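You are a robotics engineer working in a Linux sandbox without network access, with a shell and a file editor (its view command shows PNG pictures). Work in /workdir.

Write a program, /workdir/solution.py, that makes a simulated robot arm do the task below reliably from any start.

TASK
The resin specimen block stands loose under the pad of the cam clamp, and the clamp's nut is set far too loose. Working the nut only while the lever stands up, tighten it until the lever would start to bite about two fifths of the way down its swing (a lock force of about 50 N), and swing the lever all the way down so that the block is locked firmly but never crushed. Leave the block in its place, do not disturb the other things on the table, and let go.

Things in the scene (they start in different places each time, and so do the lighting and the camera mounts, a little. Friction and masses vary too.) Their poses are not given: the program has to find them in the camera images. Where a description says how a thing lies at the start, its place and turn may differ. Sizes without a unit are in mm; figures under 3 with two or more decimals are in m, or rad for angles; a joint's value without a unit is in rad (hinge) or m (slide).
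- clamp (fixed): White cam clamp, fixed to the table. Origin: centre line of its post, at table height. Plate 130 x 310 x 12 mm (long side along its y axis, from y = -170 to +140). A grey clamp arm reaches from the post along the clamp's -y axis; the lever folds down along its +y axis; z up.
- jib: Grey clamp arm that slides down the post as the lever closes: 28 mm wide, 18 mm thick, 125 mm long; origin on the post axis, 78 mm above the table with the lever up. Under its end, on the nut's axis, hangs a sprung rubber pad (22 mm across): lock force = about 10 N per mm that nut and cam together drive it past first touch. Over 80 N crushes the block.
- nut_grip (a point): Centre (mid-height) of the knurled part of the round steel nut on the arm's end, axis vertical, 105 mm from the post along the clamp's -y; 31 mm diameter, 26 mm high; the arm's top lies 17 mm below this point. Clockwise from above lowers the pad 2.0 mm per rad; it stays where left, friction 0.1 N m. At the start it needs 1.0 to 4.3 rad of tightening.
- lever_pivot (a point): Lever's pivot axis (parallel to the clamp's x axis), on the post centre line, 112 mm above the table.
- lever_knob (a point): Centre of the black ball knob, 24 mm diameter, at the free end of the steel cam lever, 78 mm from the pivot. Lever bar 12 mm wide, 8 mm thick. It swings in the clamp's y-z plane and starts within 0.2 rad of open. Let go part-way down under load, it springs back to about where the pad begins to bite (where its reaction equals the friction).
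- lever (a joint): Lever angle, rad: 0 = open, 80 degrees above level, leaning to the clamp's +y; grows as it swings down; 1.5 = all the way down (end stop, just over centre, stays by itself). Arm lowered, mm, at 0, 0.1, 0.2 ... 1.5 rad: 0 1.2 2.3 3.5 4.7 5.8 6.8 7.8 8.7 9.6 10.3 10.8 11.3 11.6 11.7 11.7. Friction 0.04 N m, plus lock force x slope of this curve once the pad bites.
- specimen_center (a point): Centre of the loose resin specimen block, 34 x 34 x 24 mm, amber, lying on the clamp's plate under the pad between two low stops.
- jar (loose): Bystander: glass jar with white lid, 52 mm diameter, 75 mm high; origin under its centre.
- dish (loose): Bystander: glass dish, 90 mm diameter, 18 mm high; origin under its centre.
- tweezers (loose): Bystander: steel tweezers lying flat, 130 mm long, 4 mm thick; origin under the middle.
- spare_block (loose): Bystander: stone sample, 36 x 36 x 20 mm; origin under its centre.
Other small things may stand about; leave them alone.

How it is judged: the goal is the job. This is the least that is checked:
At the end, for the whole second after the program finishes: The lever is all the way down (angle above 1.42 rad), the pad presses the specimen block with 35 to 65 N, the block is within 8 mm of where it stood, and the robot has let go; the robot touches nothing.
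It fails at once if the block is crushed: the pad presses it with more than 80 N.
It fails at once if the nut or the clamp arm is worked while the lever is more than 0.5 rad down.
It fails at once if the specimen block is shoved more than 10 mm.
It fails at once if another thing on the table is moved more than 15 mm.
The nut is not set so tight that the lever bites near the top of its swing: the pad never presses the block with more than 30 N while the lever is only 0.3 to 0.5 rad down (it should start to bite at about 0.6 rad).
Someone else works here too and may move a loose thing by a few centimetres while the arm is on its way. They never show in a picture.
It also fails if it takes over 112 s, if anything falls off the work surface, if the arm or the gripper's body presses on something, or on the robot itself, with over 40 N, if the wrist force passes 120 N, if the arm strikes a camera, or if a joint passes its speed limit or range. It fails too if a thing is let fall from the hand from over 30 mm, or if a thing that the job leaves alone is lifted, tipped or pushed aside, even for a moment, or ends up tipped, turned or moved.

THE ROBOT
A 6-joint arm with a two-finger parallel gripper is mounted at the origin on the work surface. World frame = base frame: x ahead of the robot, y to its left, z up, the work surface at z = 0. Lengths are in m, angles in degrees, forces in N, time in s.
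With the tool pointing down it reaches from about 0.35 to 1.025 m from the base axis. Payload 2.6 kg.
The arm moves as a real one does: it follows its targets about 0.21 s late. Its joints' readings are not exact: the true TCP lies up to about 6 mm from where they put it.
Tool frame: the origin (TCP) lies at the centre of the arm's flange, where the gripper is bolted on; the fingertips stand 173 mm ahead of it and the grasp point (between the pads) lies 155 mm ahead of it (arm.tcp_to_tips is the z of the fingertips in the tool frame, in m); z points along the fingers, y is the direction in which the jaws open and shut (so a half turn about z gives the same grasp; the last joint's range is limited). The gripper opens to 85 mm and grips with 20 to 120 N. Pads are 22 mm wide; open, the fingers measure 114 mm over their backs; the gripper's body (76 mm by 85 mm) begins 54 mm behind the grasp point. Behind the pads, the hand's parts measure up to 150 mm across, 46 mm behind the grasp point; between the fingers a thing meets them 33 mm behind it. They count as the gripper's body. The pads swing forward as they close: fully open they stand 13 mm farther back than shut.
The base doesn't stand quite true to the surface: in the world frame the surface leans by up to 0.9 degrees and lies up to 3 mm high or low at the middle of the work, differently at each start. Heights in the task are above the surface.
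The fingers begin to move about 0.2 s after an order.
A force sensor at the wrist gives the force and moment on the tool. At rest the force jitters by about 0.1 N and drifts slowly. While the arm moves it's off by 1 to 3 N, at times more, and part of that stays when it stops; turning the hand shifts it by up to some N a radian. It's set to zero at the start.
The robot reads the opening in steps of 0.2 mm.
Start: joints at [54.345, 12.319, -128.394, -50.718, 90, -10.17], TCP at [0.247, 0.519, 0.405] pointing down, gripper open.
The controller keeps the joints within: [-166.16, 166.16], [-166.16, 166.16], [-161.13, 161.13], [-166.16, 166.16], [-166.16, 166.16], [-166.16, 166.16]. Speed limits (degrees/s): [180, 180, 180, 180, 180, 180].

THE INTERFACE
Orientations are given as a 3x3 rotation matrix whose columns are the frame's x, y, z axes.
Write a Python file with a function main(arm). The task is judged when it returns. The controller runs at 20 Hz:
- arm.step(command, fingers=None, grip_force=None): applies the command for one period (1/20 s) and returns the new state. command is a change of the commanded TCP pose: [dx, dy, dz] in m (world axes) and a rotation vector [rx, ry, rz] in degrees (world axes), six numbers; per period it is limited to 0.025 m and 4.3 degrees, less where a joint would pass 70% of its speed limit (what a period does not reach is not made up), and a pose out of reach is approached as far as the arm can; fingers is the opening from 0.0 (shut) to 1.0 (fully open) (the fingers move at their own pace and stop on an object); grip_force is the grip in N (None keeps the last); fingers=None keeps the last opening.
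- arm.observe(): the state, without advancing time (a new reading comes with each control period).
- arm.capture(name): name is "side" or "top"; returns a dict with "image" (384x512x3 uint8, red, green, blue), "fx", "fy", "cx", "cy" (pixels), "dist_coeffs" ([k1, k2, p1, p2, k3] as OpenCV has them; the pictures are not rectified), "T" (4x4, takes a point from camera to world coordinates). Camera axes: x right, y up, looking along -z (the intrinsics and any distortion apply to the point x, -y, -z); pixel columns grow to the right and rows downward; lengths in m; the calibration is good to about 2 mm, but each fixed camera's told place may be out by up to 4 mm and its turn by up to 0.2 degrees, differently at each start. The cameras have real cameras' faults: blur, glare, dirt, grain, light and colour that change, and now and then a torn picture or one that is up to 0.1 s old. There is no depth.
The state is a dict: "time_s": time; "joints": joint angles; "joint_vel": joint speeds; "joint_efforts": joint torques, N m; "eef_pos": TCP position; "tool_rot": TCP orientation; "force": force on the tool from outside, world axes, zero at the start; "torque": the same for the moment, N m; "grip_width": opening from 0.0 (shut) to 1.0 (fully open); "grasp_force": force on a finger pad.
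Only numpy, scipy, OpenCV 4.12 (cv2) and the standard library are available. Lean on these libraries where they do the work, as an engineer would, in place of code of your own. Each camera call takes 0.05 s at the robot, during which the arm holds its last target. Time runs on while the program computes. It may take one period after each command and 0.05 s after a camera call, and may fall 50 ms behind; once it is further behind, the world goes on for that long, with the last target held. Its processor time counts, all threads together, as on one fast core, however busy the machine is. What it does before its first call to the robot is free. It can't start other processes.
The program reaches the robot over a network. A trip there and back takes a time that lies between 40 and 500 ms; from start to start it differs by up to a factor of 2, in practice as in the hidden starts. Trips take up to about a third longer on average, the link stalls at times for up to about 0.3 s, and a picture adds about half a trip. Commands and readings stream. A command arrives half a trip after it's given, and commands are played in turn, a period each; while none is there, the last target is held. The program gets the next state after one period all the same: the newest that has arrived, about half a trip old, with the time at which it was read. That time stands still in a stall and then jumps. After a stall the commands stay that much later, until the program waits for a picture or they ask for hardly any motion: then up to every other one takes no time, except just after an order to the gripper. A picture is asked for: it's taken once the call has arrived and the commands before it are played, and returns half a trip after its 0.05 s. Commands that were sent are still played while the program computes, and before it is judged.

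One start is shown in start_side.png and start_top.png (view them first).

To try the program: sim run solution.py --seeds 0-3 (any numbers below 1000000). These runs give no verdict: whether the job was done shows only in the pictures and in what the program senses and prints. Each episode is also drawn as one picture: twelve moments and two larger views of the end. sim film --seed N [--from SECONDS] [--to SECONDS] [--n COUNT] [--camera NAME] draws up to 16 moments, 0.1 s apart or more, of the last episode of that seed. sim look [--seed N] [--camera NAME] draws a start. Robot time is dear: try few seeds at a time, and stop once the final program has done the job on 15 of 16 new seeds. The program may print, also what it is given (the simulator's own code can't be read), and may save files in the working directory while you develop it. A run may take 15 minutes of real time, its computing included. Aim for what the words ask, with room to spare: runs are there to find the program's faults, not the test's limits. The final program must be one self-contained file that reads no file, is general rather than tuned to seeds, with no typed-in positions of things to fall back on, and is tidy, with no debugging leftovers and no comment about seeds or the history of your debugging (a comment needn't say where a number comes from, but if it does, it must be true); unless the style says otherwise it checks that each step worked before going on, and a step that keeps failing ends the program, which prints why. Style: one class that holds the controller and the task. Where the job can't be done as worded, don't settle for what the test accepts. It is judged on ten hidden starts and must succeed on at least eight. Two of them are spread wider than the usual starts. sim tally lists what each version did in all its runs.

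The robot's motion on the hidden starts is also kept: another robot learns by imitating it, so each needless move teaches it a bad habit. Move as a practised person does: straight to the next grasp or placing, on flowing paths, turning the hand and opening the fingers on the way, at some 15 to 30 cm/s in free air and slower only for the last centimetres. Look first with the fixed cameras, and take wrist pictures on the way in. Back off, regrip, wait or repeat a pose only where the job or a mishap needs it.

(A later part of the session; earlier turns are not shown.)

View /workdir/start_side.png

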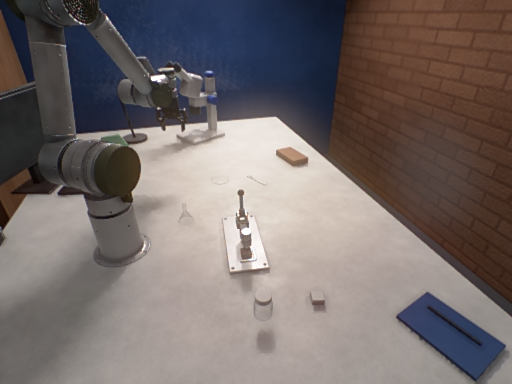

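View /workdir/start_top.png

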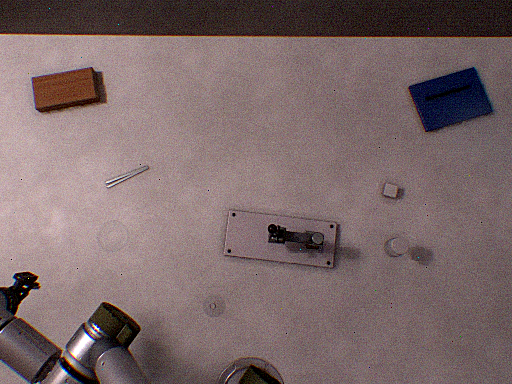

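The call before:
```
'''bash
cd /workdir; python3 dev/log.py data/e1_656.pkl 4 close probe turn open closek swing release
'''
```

```text
close    8.15 c [   0.5 -107.6  110.0] m-c [ 2.9  2.8  3.8] r [ 0.3 -0.5 -0.0] Ft [-2.2 -0.7 -0.2] Mz 0.01 w 63.8 g 0
close    8.35 c [   0.5 -107.6  110.0] m-c [ 3.0  2.8  3.8] r [ 0.3 -0.5 -0.0] Ft [-2.2 -0.5  0.0] Mz 0.03 w 60.3 g 0
close    8.55 c [   0.5 -107.6  110.0] m-c [ 6.2 -5.8  7.3] r [-0.7 -1.1 -0.4] Ft [  6.3  36.5  10.8] Mz 0.06 w 31.1 g 19
close    8.75 c [   0.5 -107.6  110.0] m-c [ 6.3 -6.4  7.4] r [-0.7 -1.1 -0.5] Ft [  8.7  33.5  10.8] Mz -0.00 w 29.8 g 27
close    8.95 c [   0.5 -107.6  110.0] m-c [ 6.3 -6.4  7.4] r [-0.7 -1.1 -0.5] Ft [  9.0  32.5   9.8] Mz 0.02 w 29.8 g 28
close    9.15 c [   0.5 -107.6  110.0] m-c [ 6.3 -6.4  7.4] r [-0.7 -1.1 -0.5] Ft [  9.1  32.7   9.9] Mz 0.01 w 29.8 g 28
close    9.35 c [   0.5 -107.6  110.0] m-c [ 6.3 -6.4  7.4] r [-0.7 -1.1 -0.5] Ft [  8.8  33.0  10.1] Mz 0.01 w 29.8 g 28
close    9.55 c [   0.5 -107.6  110.0] m-c [ 6.3 -6.4  7.4] r [-0.7 -1.1 -0.5] Ft [  9.0  32.9  10.1] Mz 0.01 w 29.8 g 28
close    9.75 c [   0.5 -107.6  110.0] m-c [ 6.3 -6.4  7.4] r [-0.7 -1.1 -0.5] Ft [  8.9  32.9   9.8] Mz 0.01 w 29.8 g 28
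close    9.95 c [   0.5 -107.6  110.0] m-c [ 6.3 -6.4  7.4] r [-0.7 -1.1 -0.5] Ft [  8.8  32.7  10.0] Mz 0.02 w 29.8 g 28
close   10.15 c [   0.5 -107.6  110.0] m-c [ 6.3 -6.4  7.4] r [-0.7 -1.1 -0.5] Ft [  8.9  32.8  10.0] Mz 0.01 w 29.8 g 28
close   10.35 c [   0.5 -107.6  110.0] m-c [ 6.3 -6.4  7.4] r [-0.7 -1.1 -0.5] Ft [  8.6  32.8   9.9] Mz 0.02 w 29.8 g 28
probe   10.55 c [   0.8 -108.0  110.0] m-c [ 6.0 -6.0  7.4] r [-0.7 -1.1 -0.5] Ft [  9.0  32.9   9.9] Mz 0.00 w 29.8 g 28
probe   10.75 c [   1.7 -109.1  110.0] m-c [ 5.1 -4.8  7.4] r [-0.7 -1.1 -0.5] Ft [  9.0  32.8   9.9] Mz 0.00 w 29.8 g 28
probe   10.95 c [   1.7 -109.1  110.0] m-c [ 5.1 -4.9  7.4] r [-0.6 -1.1 -0.4] Ft [  8.5  29.8   9.0] Mz -0.02 w 29.8 g 27
probe   11.15 c [   1.7 -109.1  110.0] m-c [ 5.3 -4.9  7.2] r [-0.6 -1.1 -0.4] Ft [  5.3  25.3   4.6] Mz -0.02 w 29.8 g 28
probe   11.35 c [   1.7 -109.1  110.0] m-c [ 5.3 -4.9  7.2] r [-0.6 -1.1 -0.4] Ft [  4.9  24.9   4.2] Mz -0.03 w 29.8 g 28
probe   11.55 c [   1.7 -109.1  110.0] m-c [ 5.3 -4.9  7.2] r [-0.6 -1.1 -0.4] Ft [  4.9  24.8   4.0] Mz -0.04 w 29.8 g 28
probe   11.75 c [   1.1 -108.3  110.0] m-c [ 5.9 -5.7  7.2] r [-0.6 -1.1 -0.4] Ft [  4.9  24.7   3.9] Mz -0.04 w 29.8 g 28
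probe   11.95 c [  -0.7 -106.0  110.0] m-c [ 7.8 -8.1  7.2] r [-0.6 -1.1 -0.4] Ft [  4.5  24.7   4.0] Mz -0.01 w 29.8 g 28
probe   12.15 c [  -0.7 -106.0  110.0] m-c [ 7.8 -8.1  7.2] r [-0.6 -1.1 -0.4] Ft [  4.7  24.7   4.1] Mz -0.03 w 29.8 g 28
probe   12.35 c [  -0.7 -106.0  110.0] m-c [ 7.7 -8.1  7.3] r [-0.6 -1.1 -0.4] Ft [  5.4  25.6   5.1] Mz -0.02 w 29.8 g 28
probe   12.55 c [  -0.7 -106.0  110.0] m-c [ 7.7 -8.1  7.3] r [-0.6 -1.1 -0.4] Ft [  6.2  26.1   5.6] Mz -0.03 w 29.8 g 28
probe   12.75 c [  -0.7 -106.0  110.0] m-c [ 7.7 -8.1  7.3] r [-0.6 -1.1 -0.4] Ft [  6.1  26.2   5.8] Mz -0.03 w 29.8 g 28
probe   12.95 c [  -0.4 -106.4  110.0] m-c [ 7.4 -7.6  7.3] r [-0.6 -1.1 -0.4] Ft [  6.2  26.0   5.4] Mz -0.01 w 29.8 g 28
probe   13.15 c [   0.5 -107.6  110.0] m-c [ 6.5 -6.5  7.3] r [-0.6 -1.1 -0.4] Ft [  6.1  26.2   5.7] Mz -0.04 w 29.8 g 28
probe   13.35 c [   0.5 -107.6  110.0] m-c [ 6.5 -6.5  7.3] r [-0.6 -1.1 -0.4] Ft [  6.5  26.2   5.6] Mz -0.03 w 29.8 g 28
probe   13.55 c [   0.5 -107.6  110.0] m-c [ 6.5 -6.5  7.3] r [-0.6 -1.1 -0.4] Ft [  6.3  26.3   5.8] Mz -0.03 w 29.8 g 28
probe   13.75 c [   0.5 -107.6  110.0] m-c [ 6.5 -6.5  7.3] r [-0.6 -1.1 -0.4] Ft [  6.2  26.2   5.6] Mz -0.04 w 29.8 g 28
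probe   13.95 c [   0.5 -107.6  110.0] m-c [ 6.5 -6.5  7.3] r [-0.6 -1.1 -0.4] Ft [  6.2  26.3   5.6] Mz -0.03 w 29.8 g 28
probe   14.15 c [   0.9 -107.2  110.0] m-c [ 6.1 -6.8  7.3] r [-0.6 -1.1 -0.4] Ft [  6.3  26.3   5.7] Mz -0.04 w 29.8 g 28
probe   14.35 c [   2.1 -106.3  110.0] m-c [ 4.9 -7.7  7.3] r [-0.6 -1.1 -0.4] Ft [  6.3  26.3   5.6] Mz -0.05 w 29.8 g 28
probe   14.55 c [   2.1 -106.3  110.0] m-c [ 4.9 -7.7  7.3] r [-0.6 -1.1 -0.4] Ft [  6.2  26.2   5.7] Mz -0.02 w 29.8 g 28
probe   14.75 c [   2.1 -106.3  110.0] m-c [ 5.0 -7.7  7.3] r [-0.6 -1.1 -0.4] Ft [  3.4  23.7   5.0] Mz -0.01 w 29.8 g 28
probe   14.94 c [   2.1 -106.3  110.0] m-c [ 5.0 -7.7  7.3] r [-0.6 -1.1 -0.4] Ft [  2.9  22.9   4.9] Mz -0.02 w 29.8 g 28
probe   15.15 c [   2.1 -106.3  110.0] m-c [ 5.0 -7.7  7.3] r [-0.6 -1.1 -0.4] Ft [  2.7  23.0   5.1] Mz -0.01 w 29.8 g 28
probe   15.34 c [   1.3 -107.0  110.0] m-c [ 5.8 -7.1  7.3] r [-0.6 -1.1 -0.4] Ft [  3.0  23.1   5.0] Mz -0.02 w 29.8 g 28
probe   15.55 c [  -1.1 -108.8  110.0] m-c [ 8.2 -5.3  7.3] r [-0.6 -1.1 -0.4] Ft [  2.8  23.1   4.9] Mz -0.03 w 29.8 g 28
probe   15.75 c [  -1.1 -108.8  110.0] m-c [ 8.2 -5.3  7.3] r [-0.6 -1.1 -0.4] Ft [  2.7  22.9   4.9] Mz -0.02 w 29.8 g 28
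probe   15.95 c [  -1.1 -108.8  110.0] m-c [ 8.0 -5.3  7.3] r [-0.6 -1.1 -0.4] Ft [  6.5  26.6   5.8] Mz -0.03 w 29.8 g 28
probe   16.15 c [  -1.1 -108.8  110.0] m-c [ 8.0 -5.2  7.3] r [-0.6 -1.2 -0.4] Ft [  7.8  27.4   6.6] Mz -0.06 w 29.8 g 28
probe   16.35 c [  -1.1 -108.8  110.0] m-c [ 8.0 -5.3  7.3] r [-0.6 -1.2 -0.4] Ft [  7.5  27.5   6.7] Mz -0.04 w 29.8 g 28
probe   16.54 c [  -0.6 -108.5  110.0] m-c [ 7.6 -5.6  7.3] r [-0.6 -1.2 -0.4] Ft [  7.5  27.5   6.5] Mz -0.03 w 29.8 g 28
probe   16.75 c [   0.5 -107.6  110.0] m-c [ 6.4 -6.5  7.3] r [-0.6 -1.2 -0.4] Ft [  7.5  27.4   6.5] Mz -0.03 w 29.8 g 28
probe   16.95 c [   0.5 -107.6  110.0] m-c [ 6.4 -6.5  7.3] r [-0.6 -1.2 -0.4] Ft [  7.3  27.5   6.7] Mz -0.03 w 29.8 g 28
probe   17.15 c [   0.5 -107.6  110.0] m-c [ 6.4 -6.5  7.3] r [-0.6 -1.2 -0.4] Ft [  7.7  27.6   6.7] Mz -0.06 w 29.8 g 28
probe   17.35 c [   0.5 -107.6  110.0] m-c [ 6.4 -6.5  7.3] r [-0.6 -1.2 -0.4] Ft [  7.6  27.5   6.9] Mz -0.04 w 29.8 g 28
probe   17.55 c [   0.5 -107.6  110.0] m-c [ 6.4 -6.5  7.3] r [-0.6 -1.2 -0.4] Ft [  7.5  27.5   6.7] Mz -0.04 w 29.8 g 28
turn    17.74 c [   0.5 -107.6  110.0] m-c [ 6.4 -6.5  7.3] r [-0.6 -1.2 -0.1] Ft [  7.7  27.5   6.7] Mz -0.03 w 29.8 g 28
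turn    17.94 c [   0.5 -107.6  110.0] m-c [ 6.4 -6.5  7.3] r [-0.6 -1.1  2.2] Ft [  7.6  27.5   6.5] Mz -0.04 w 29.8 g 28
turn    18.15 c [   0.5 -107.6  110.0] m-c [ 6.4 -6.5  7.3] r [-0.7 -1.1  6.1] Ft [  7.8  27.4   6.7] Mz 0.01 w 29.8 g 28
turn    18.35 c [   0.5 -107.6  110.0] m-c [ 6.4 -6.4  7.3] r [-0.7 -1.1  9.7] Ft [  8.7  26.5   6.1] Mz 0.05 w 29.8 g 28
turn    18.54 c [   0.5 -107.6  110.0] m-c [ 6.3 -6.3  7.3] r [-0.7 -1.1 13.0] Ft [  9.5  24.6   5.4] Mz 0.04 w 29.8 g 28
turn    18.75 c [   0.5 -107.6  110.0] m-c [ 6.3 -6.2  7.3] r [-0.7 -1.1 15.4] Ft [ 11.2  22.3   4.7] Mz 0.04 w 29.8 g 28
turn    18.95 c [   0.5 -107.6  110.0] m-c [ 6.3 -6.0  7.2] r [-0.7 -1.1 17.5] Ft [ 13.3  19.1   4.8] Mz 0.05 w 29.8 g 28
turn    19.15 c [   0.5 -107.6  110.0] m-c [ 6.3 -5.7  7.2] r [-0.7 -1.1 19.0] Ft [ 14.4  15.8   4.7] Mz 0.04 w 29.8 g 27
turn    19.35 c [   0.5 -107.6  110.0] m-c [ 6.3 -5.5  7.2] r [-0.7 -1.1 20.0] Ft [ 16.2  10.6   4.3] Mz 0.05 w 29.8 g 27
turn    19.55 c [   0.5 -107.6  110.0] m-c [ 6.3 -5.2  7.2] r [-0.7 -1.1 20.4] Ft [ 17.3   5.1   4.7] Mz 0.04 w 29.8 g 27
turn    19.75 c [   0.5 -107.6  110.0] m-c [ 6.3 -5.0  7.2] r [-0.7 -1.1 20.3] Ft [17.7 -0.2  5.1] Mz 0.05 w 29.8 g 27
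turn    19.95 c [   0.5 -107.6  110.0] m-c [ 6.4 -4.7  7.3] r [-0.7 -1.1 19.7] Ft [16.9 -6.9  6.2] Mz 0.05 w 29.8 g 27
turn    20.15 c [   0.5 -107.6  110.0] m-c [ 6.6 -4.5  7.3] r [-0.7 -1.1 18.5] Ft [ 15.0 -12.6   7.5] Mz 0.07 w 29.8 g 27
turn    20.35 c [   0.5 -107.6  110.0] m-c [ 6.7 -4.3  7.4] r [-0.6 -1.1 16.8] Ft [ 13.5 -18.3   9.5] Mz 0.04 w 29.8 g 27
turn    20.55 c [   0.5 -107.6  110.0] m-c [ 6.9 -4.2  7.4] r [-0.6 -1.1 14.5] Ft [ 10.7 -23.0   9.9] Mz 0.05 w 29.8 g 28
turn    20.75 c [   0.5 -107.6  110.0] m-c [ 7.1 -4.1  7.4] r [-0.6 -1.1 11.7] Ft [  7.0 -26.3  10.4] Mz 0.06 w 29.8 g 28
turn    20.95 c [   0.5 -107.6  110.0] m-c [ 7.2 -4.0  7.4] r [-0.5 -1.1  8.4] Ft [  3.9 -28.8  10.4] Mz 0.03 w 29.8 g 28
turn    21.15 c [   0.5 -107.6  110.0] m-c [ 7.4 -3.9  7.4] r [-0.5 -1.1  4.5] Ft [  0.7 -30.7  10.7] Mz 0.03 w 29.8 g 28
turn    21.35 c [   0.5 -107.6  110.0] m-c [ 7.4 -3.9  7.4] r [-0.4 -1.1  1.3] Ft [ -1.4 -31.3  10.3] Mz 0.05 w 29.8 g 28
turn    21.55 c [   0.5 -107.6  110.0] m-c [ 7.5 -3.9  7.4] r [-0.4 -1.1  0.2] Ft [ -2.3 -31.7  10.1] Mz 0.03 w 29.8 g 28
turn    21.75 c [   0.5 -107.6  110.0] m-c [ 7.5 -3.9  7.4] r [-0.4 -1.1 -0.0] Ft [ -2.2 -31.9  10.2] Mz 0.03 w 29.8 g 28
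turn    21.95 c [   0.5 -107.6  110.0] m-c [ 7.5 -3.9  7.4] r [-0.4 -1.1 -0.0] Ft [ -2.2 -31.9  10.3] Mz 0.05 w 29.8 g 28
turn    22.15 c [   0.5 -107.6  110.0] m-c [ 7.5 -3.9  7.4] r [-0.4 -1.1 -0.1] Ft [ -2.2 -31.7  10.0] Mz 0.05 w 29.8 g 28
open    22.67 c [   0.5 -107.6  110.0] m-c [ 7.5 -3.9  7.4] r [-0.4 -1.1 -0.1] Ft [ -2.2 -31.9  10.3] Mz 0.04 w 29.8 g 28
open    22.87 c [   0.5 -107.6  110.0] m-c [ 6.5 -3.9  6.8] r [-0.4 -0.9 -0.1] Ft [ -3.6 -17.0   2.2] Mz -0.13 w 33.3 g 12
open    23.07 c [   0.5 -107.6  110.0] m-c [ 1.8 -2.9  2.7] r [-0.5 -0.1 -0.1] Ft [-6.7  6.5 -1.4] Mz -0.15 w 59.3 g 0
open    23.27 c [   0.5 -107.6  110.0] m-c [ 0.8 -0.7  2.0] r [-0.5  0.2 -0.0] Ft [-6.7  7.0 -0.3] Mz -0.15 w 59.5 g 0
open    23.47 c [   0.5 -107.6  110.0] m-c [ 0.9  0.3  3.2] r [-0.6  0.1  0.0] Ft [-6.6  7.2 -0.3] Mz -0.14 w 59.5 g 0
open    23.67 c [   0.5 -107.6  110.0] m-c [ 0.9  0.4  3.6] r [-0.6  0.1  0.0] Ft [-6.6  7.3 -0.1] Mz -0.15 w 59.5 g 0
closek  30.28 c [ -1.7  12.5 183.9] m-c [ 1.2  0.6  4.9] r [-0.6  0.1 -0.1] Ft [-8.0  7.2 -3.7] Mz -0.15 w 59.5 g 0
closek  30.48 c [ -1.7  12.5 183.9] m-c [ 1.2  0.6  4.9] r [-0.6  0.1 -0.1] Ft [-8.2  7.2 -3.7] Mz -0.18 w 59.5 g 0
closek  30.68 c [ -1.7  12.5 183.9] m-c [ 1.2  0.6  4.9] r [-0.6  0.1 -0.1] Ft [-8.3  7.1 -3.8] Mz -0.14 w 42.6 g 0
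closek  30.88 c [ -1.7  12.5 183.9] m-c [ 4.6 -0.8  6.7] r [-0.5 -0.4 -0.2] Ft [-18.1 -35.1  12.5] Mz 5.34 w 26.9 g 21
closek  31.08 c [ -1.7  12.5 183.9] m-c [ 4.7 -0.8  6.6] r [-0.5 -0.4 -0.2] Ft [-18.2 -34.7  11.4] Mz 5.34 w 26.9 g 21
closek  31.28 c [ -1.7  12.5 183.9] m-c [ 4.7 -0.8  6.6] r [-0.5 -0.4 -0.2] Ft [-17.6 -34.7  11.5] Mz 5.36 w 26.9 g 21
closek  31.48 c [ -1.7  12.5 183.9] m-c [ 4.7 -0.8  6.6] r [-0.5 -0.4 -0.2] Ft [-17.8 -34.7  11.2] Mz 5.32 w 26.9 g 21
closek  31.68 c [ -1.7  12.5 183.9] m-c [ 4.7 -0.8  6.6] r [-0.5 -0.4 -0.2] Ft [-17.8 -34.7  11.4] Mz 5.34 w 26.9 g 21
closek  31.88 c [ -1.7  12.5 183.9] m-c [ 4.7 -0.8  6.6] r [-0.5 -0.4 -0.2] Ft [-17.8 -34.6  11.6] Mz 5.34 w 26.9 g 21
closek  32.08 c [ -1.7  12.5 183.9] m-c [ 4.7 -0.8  6.6] r [-0.5 -0.4 -0.2] Ft [-17.8 -34.8  11.5] Mz 5.34 w 26.9 g 21
swing   32.28 c [ -1.7  12.6 183.9] m-c [ 4.7 -0.9  6.6] r [-0.5 -0.4 -0.2] Ft [-17.9 -34.7  11.5] Mz 5.33 w 26.9 g 21
swing   32.48 c [ -1.8  15.0 183.4] m-c [ 4.7 -3.3  7.1] r [-0.5 -0.4 -0.2] Ft [-17.8 -34.7  11.5] Mz 5.32 w 26.9 g 21
swing   32.67 c [ -1.9  20.0 182.2] m-c [ 4.9 -8.3  8.3] r [-0.5 -0.4 -0.2] Ft [-17.9 -34.5  11.6] Mz 5.33 w 26.9 g 21
swing   32.88 c [ -2.2  26.9 180.0] m-c [  6.0 -15.1  10.6] r [-0.5 -0.5 -0.2] Ft [-17.2 -33.8  11.6] Mz 5.22 w 25.3 g 21
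swing   33.08 c [ -2.5  35.1 176.3] m-c [  6.8 -19.5  13.5] r [-0.6 -0.6 -0.3] Ft [-15.6 -33.2  11.4] Mz 5.16 w 24.2 g 20
swing   33.28 c [ -2.7  43.7 171.2] m-c [  7.5 -22.0  17.0] r [-0.8 -0.7 -0.3] Ft [-13.5 -33.6  11.0] Mz 5.18 w 22.9 g 20
swing   33.48 c [ -3.0  51.9 164.7] m-c [  8.0 -22.6  20.7] r [-0.9 -0.8 -0.3] Ft [-10.0 -27.5   6.7] Mz 4.44 w 22.4 g 20
swing   33.68 c [ -3.3  59.1 157.2] m-c [  8.2 -21.4  24.0] r [-1.1 -0.9 -0.2] Ft [ -7.9 -21.9   1.1] Mz 3.70 w 22.4 g 20
swing   33.88 c [ -3.5  64.9 149.3] m-c [  8.2 -18.7  26.1] r [-1.2 -1.0 -0.1] Ft [ -6.9 -16.6  -3.4] Mz 3.09 w 22.4 g 20
swing   34.08 c [ -3.6  69.1 141.8] m-c [  8.2 -15.0  26.4] r [-1.1 -1.0 -0.0] Ft [ -7.2 -14.8  -7.3] Mz 2.83 w 22.4 g 20
swing   34.28 c [ -3.7  71.9 135.6] m-c [  8.0 -11.4  25.2] r [-1.2 -0.9  0.0] Ft [ -7.4 -15.7 -11.1] Mz 2.98 w 22.4 g 20
swing   34.48 c [ -3.7  73.4 131.3] m-c [ 7.9 -8.2 22.2] r [-1.1 -0.9  0.1] Ft [ -8.1 -15.7 -12.8] Mz 2.95 w 22.4 g 20
swing   34.68 c [ -3.8  73.9 129.8] m-c [ 7.7 -5.5 17.6] r [-1.1 -0.9  0.1] Ft [ -9.0 -15.7 -13.7] Mz 2.95 w 22.4 g 20
swing   34.88 c [ -3.8  73.9 129.8] m-c [ 7.6 -3.7 13.5] r [-1.0 -0.9  0.1] Ft [ -9.3 -15.8 -13.3] Mz 2.94 w 22.4 g 20
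swing   35.08 c [ -3.8  73.9 129.8] m-c [ 7.6 -3.1 12.0] r [-1.0 -0.9  0.1] Ft [ -9.9 -15.7 -13.7] Mz 2.95 w 22.4 g 20
swing   35.28 c [ -3.8  73.9 129.8] m-c [ 7.6 -3.0 11.8] r [-1.0 -0.9  0.1] Ft [-10.0 -15.7 -13.7] Mz 2.92 w 22.4 g 20
swing   35.48 c [ -3.8  73.9 129.8] m-c [ 7.6 -3.0 11.8] r [-1.0 -0.9  0.1] Ft [-10.0 -15.6 -13.8] Mz 2.93 w 22.4 g 20
swing   35.68 c [ -3.8  73.9 129.8] m-c [ 7.6 -3.0 11.8] r [-1.0 -0.9  0.1] Ft [ -9.8 -15.4 -13.9] Mz 2.92 w 22.4 g 20
swing   35.88 c [ -3.8  73.9 129.8] m-c [ 7.6 -3.0 11.8] r [-1.0 -0.9  0.1] Ft [-10.1 -15.9 -13.9] Mz 2.93 w 22.4 g 20
release 36.70 c [ -3.8  73.9 129.8] m-c [ 7.6 -3.0 11.8] r [-1.0 -0.9  0.1] Ft [-10.0 -15.4 -14.0] Mz 2.93 w 22.4 g 20
release 36.91 c [ -3.8  73.9 129.8] m-c [ 6.6 -3.2 10.8] r [-1.0 -0.7  0.0] Ft [ -8.0  -3.4 -11.8] Mz 1.27 w 26.0 g 5
release 37.11 c [ -3.8  73.9 129.8] m-c [ 3.6 -2.9  6.4] r [-0.7 -0.2 -0.2] Ft [-7.3  6.8 -4.6] Mz -0.13 w 55.4 g 0
release 37.31 c [ -3.8  73.9 129.8] m-c [ 1.9 -0.7  5.1] r [-0.7 -0.0 -0.1] Ft [-8.0  6.9 -4.2] Mz -0.14 w 82.8 g 0
release 37.51 c [ -3.8  73.9 129.8] m-c [ 1.1  0.3  4.5] r [-0.6  0.1 -0.1] Ft [-7.7  7.1 -3.8] Mz -0.15 w 84.9 g 0
release 37.71 c [ -3.8  73.9 129.8] m-c [ 0.9  0.5  4.3] r [-0.6  0.1 -0.1] Ft [-8.2  7.4 -3.7] Mz -0.16 w 84.9 g 0
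release 37.90 c [ -3.8  73.9 129.8] m-c [ 0.7  0.5  4.1] r [-0.6  0.1 -0.1] Ft [-8.1  7.3 -3.8] Mz -0.16 w 84.9 g 0
release 38.10 c [ -3.8  73.9 129.8] m-c [ 0.6  0.6  4.0] r [-0.6  0.2 -0.1] Ft [-8.1  7.2 -3.8] Mz -0.16 w 84.9 g 0
release 38.31 c [ -3.8  73.9 129.8] m-c [ 0.6  0.6  3.9] r [-0.6  0.2 -0.1] Ft [-7.9  7.1 -3.5] Mz -0.16 w 84.9 g 0
```

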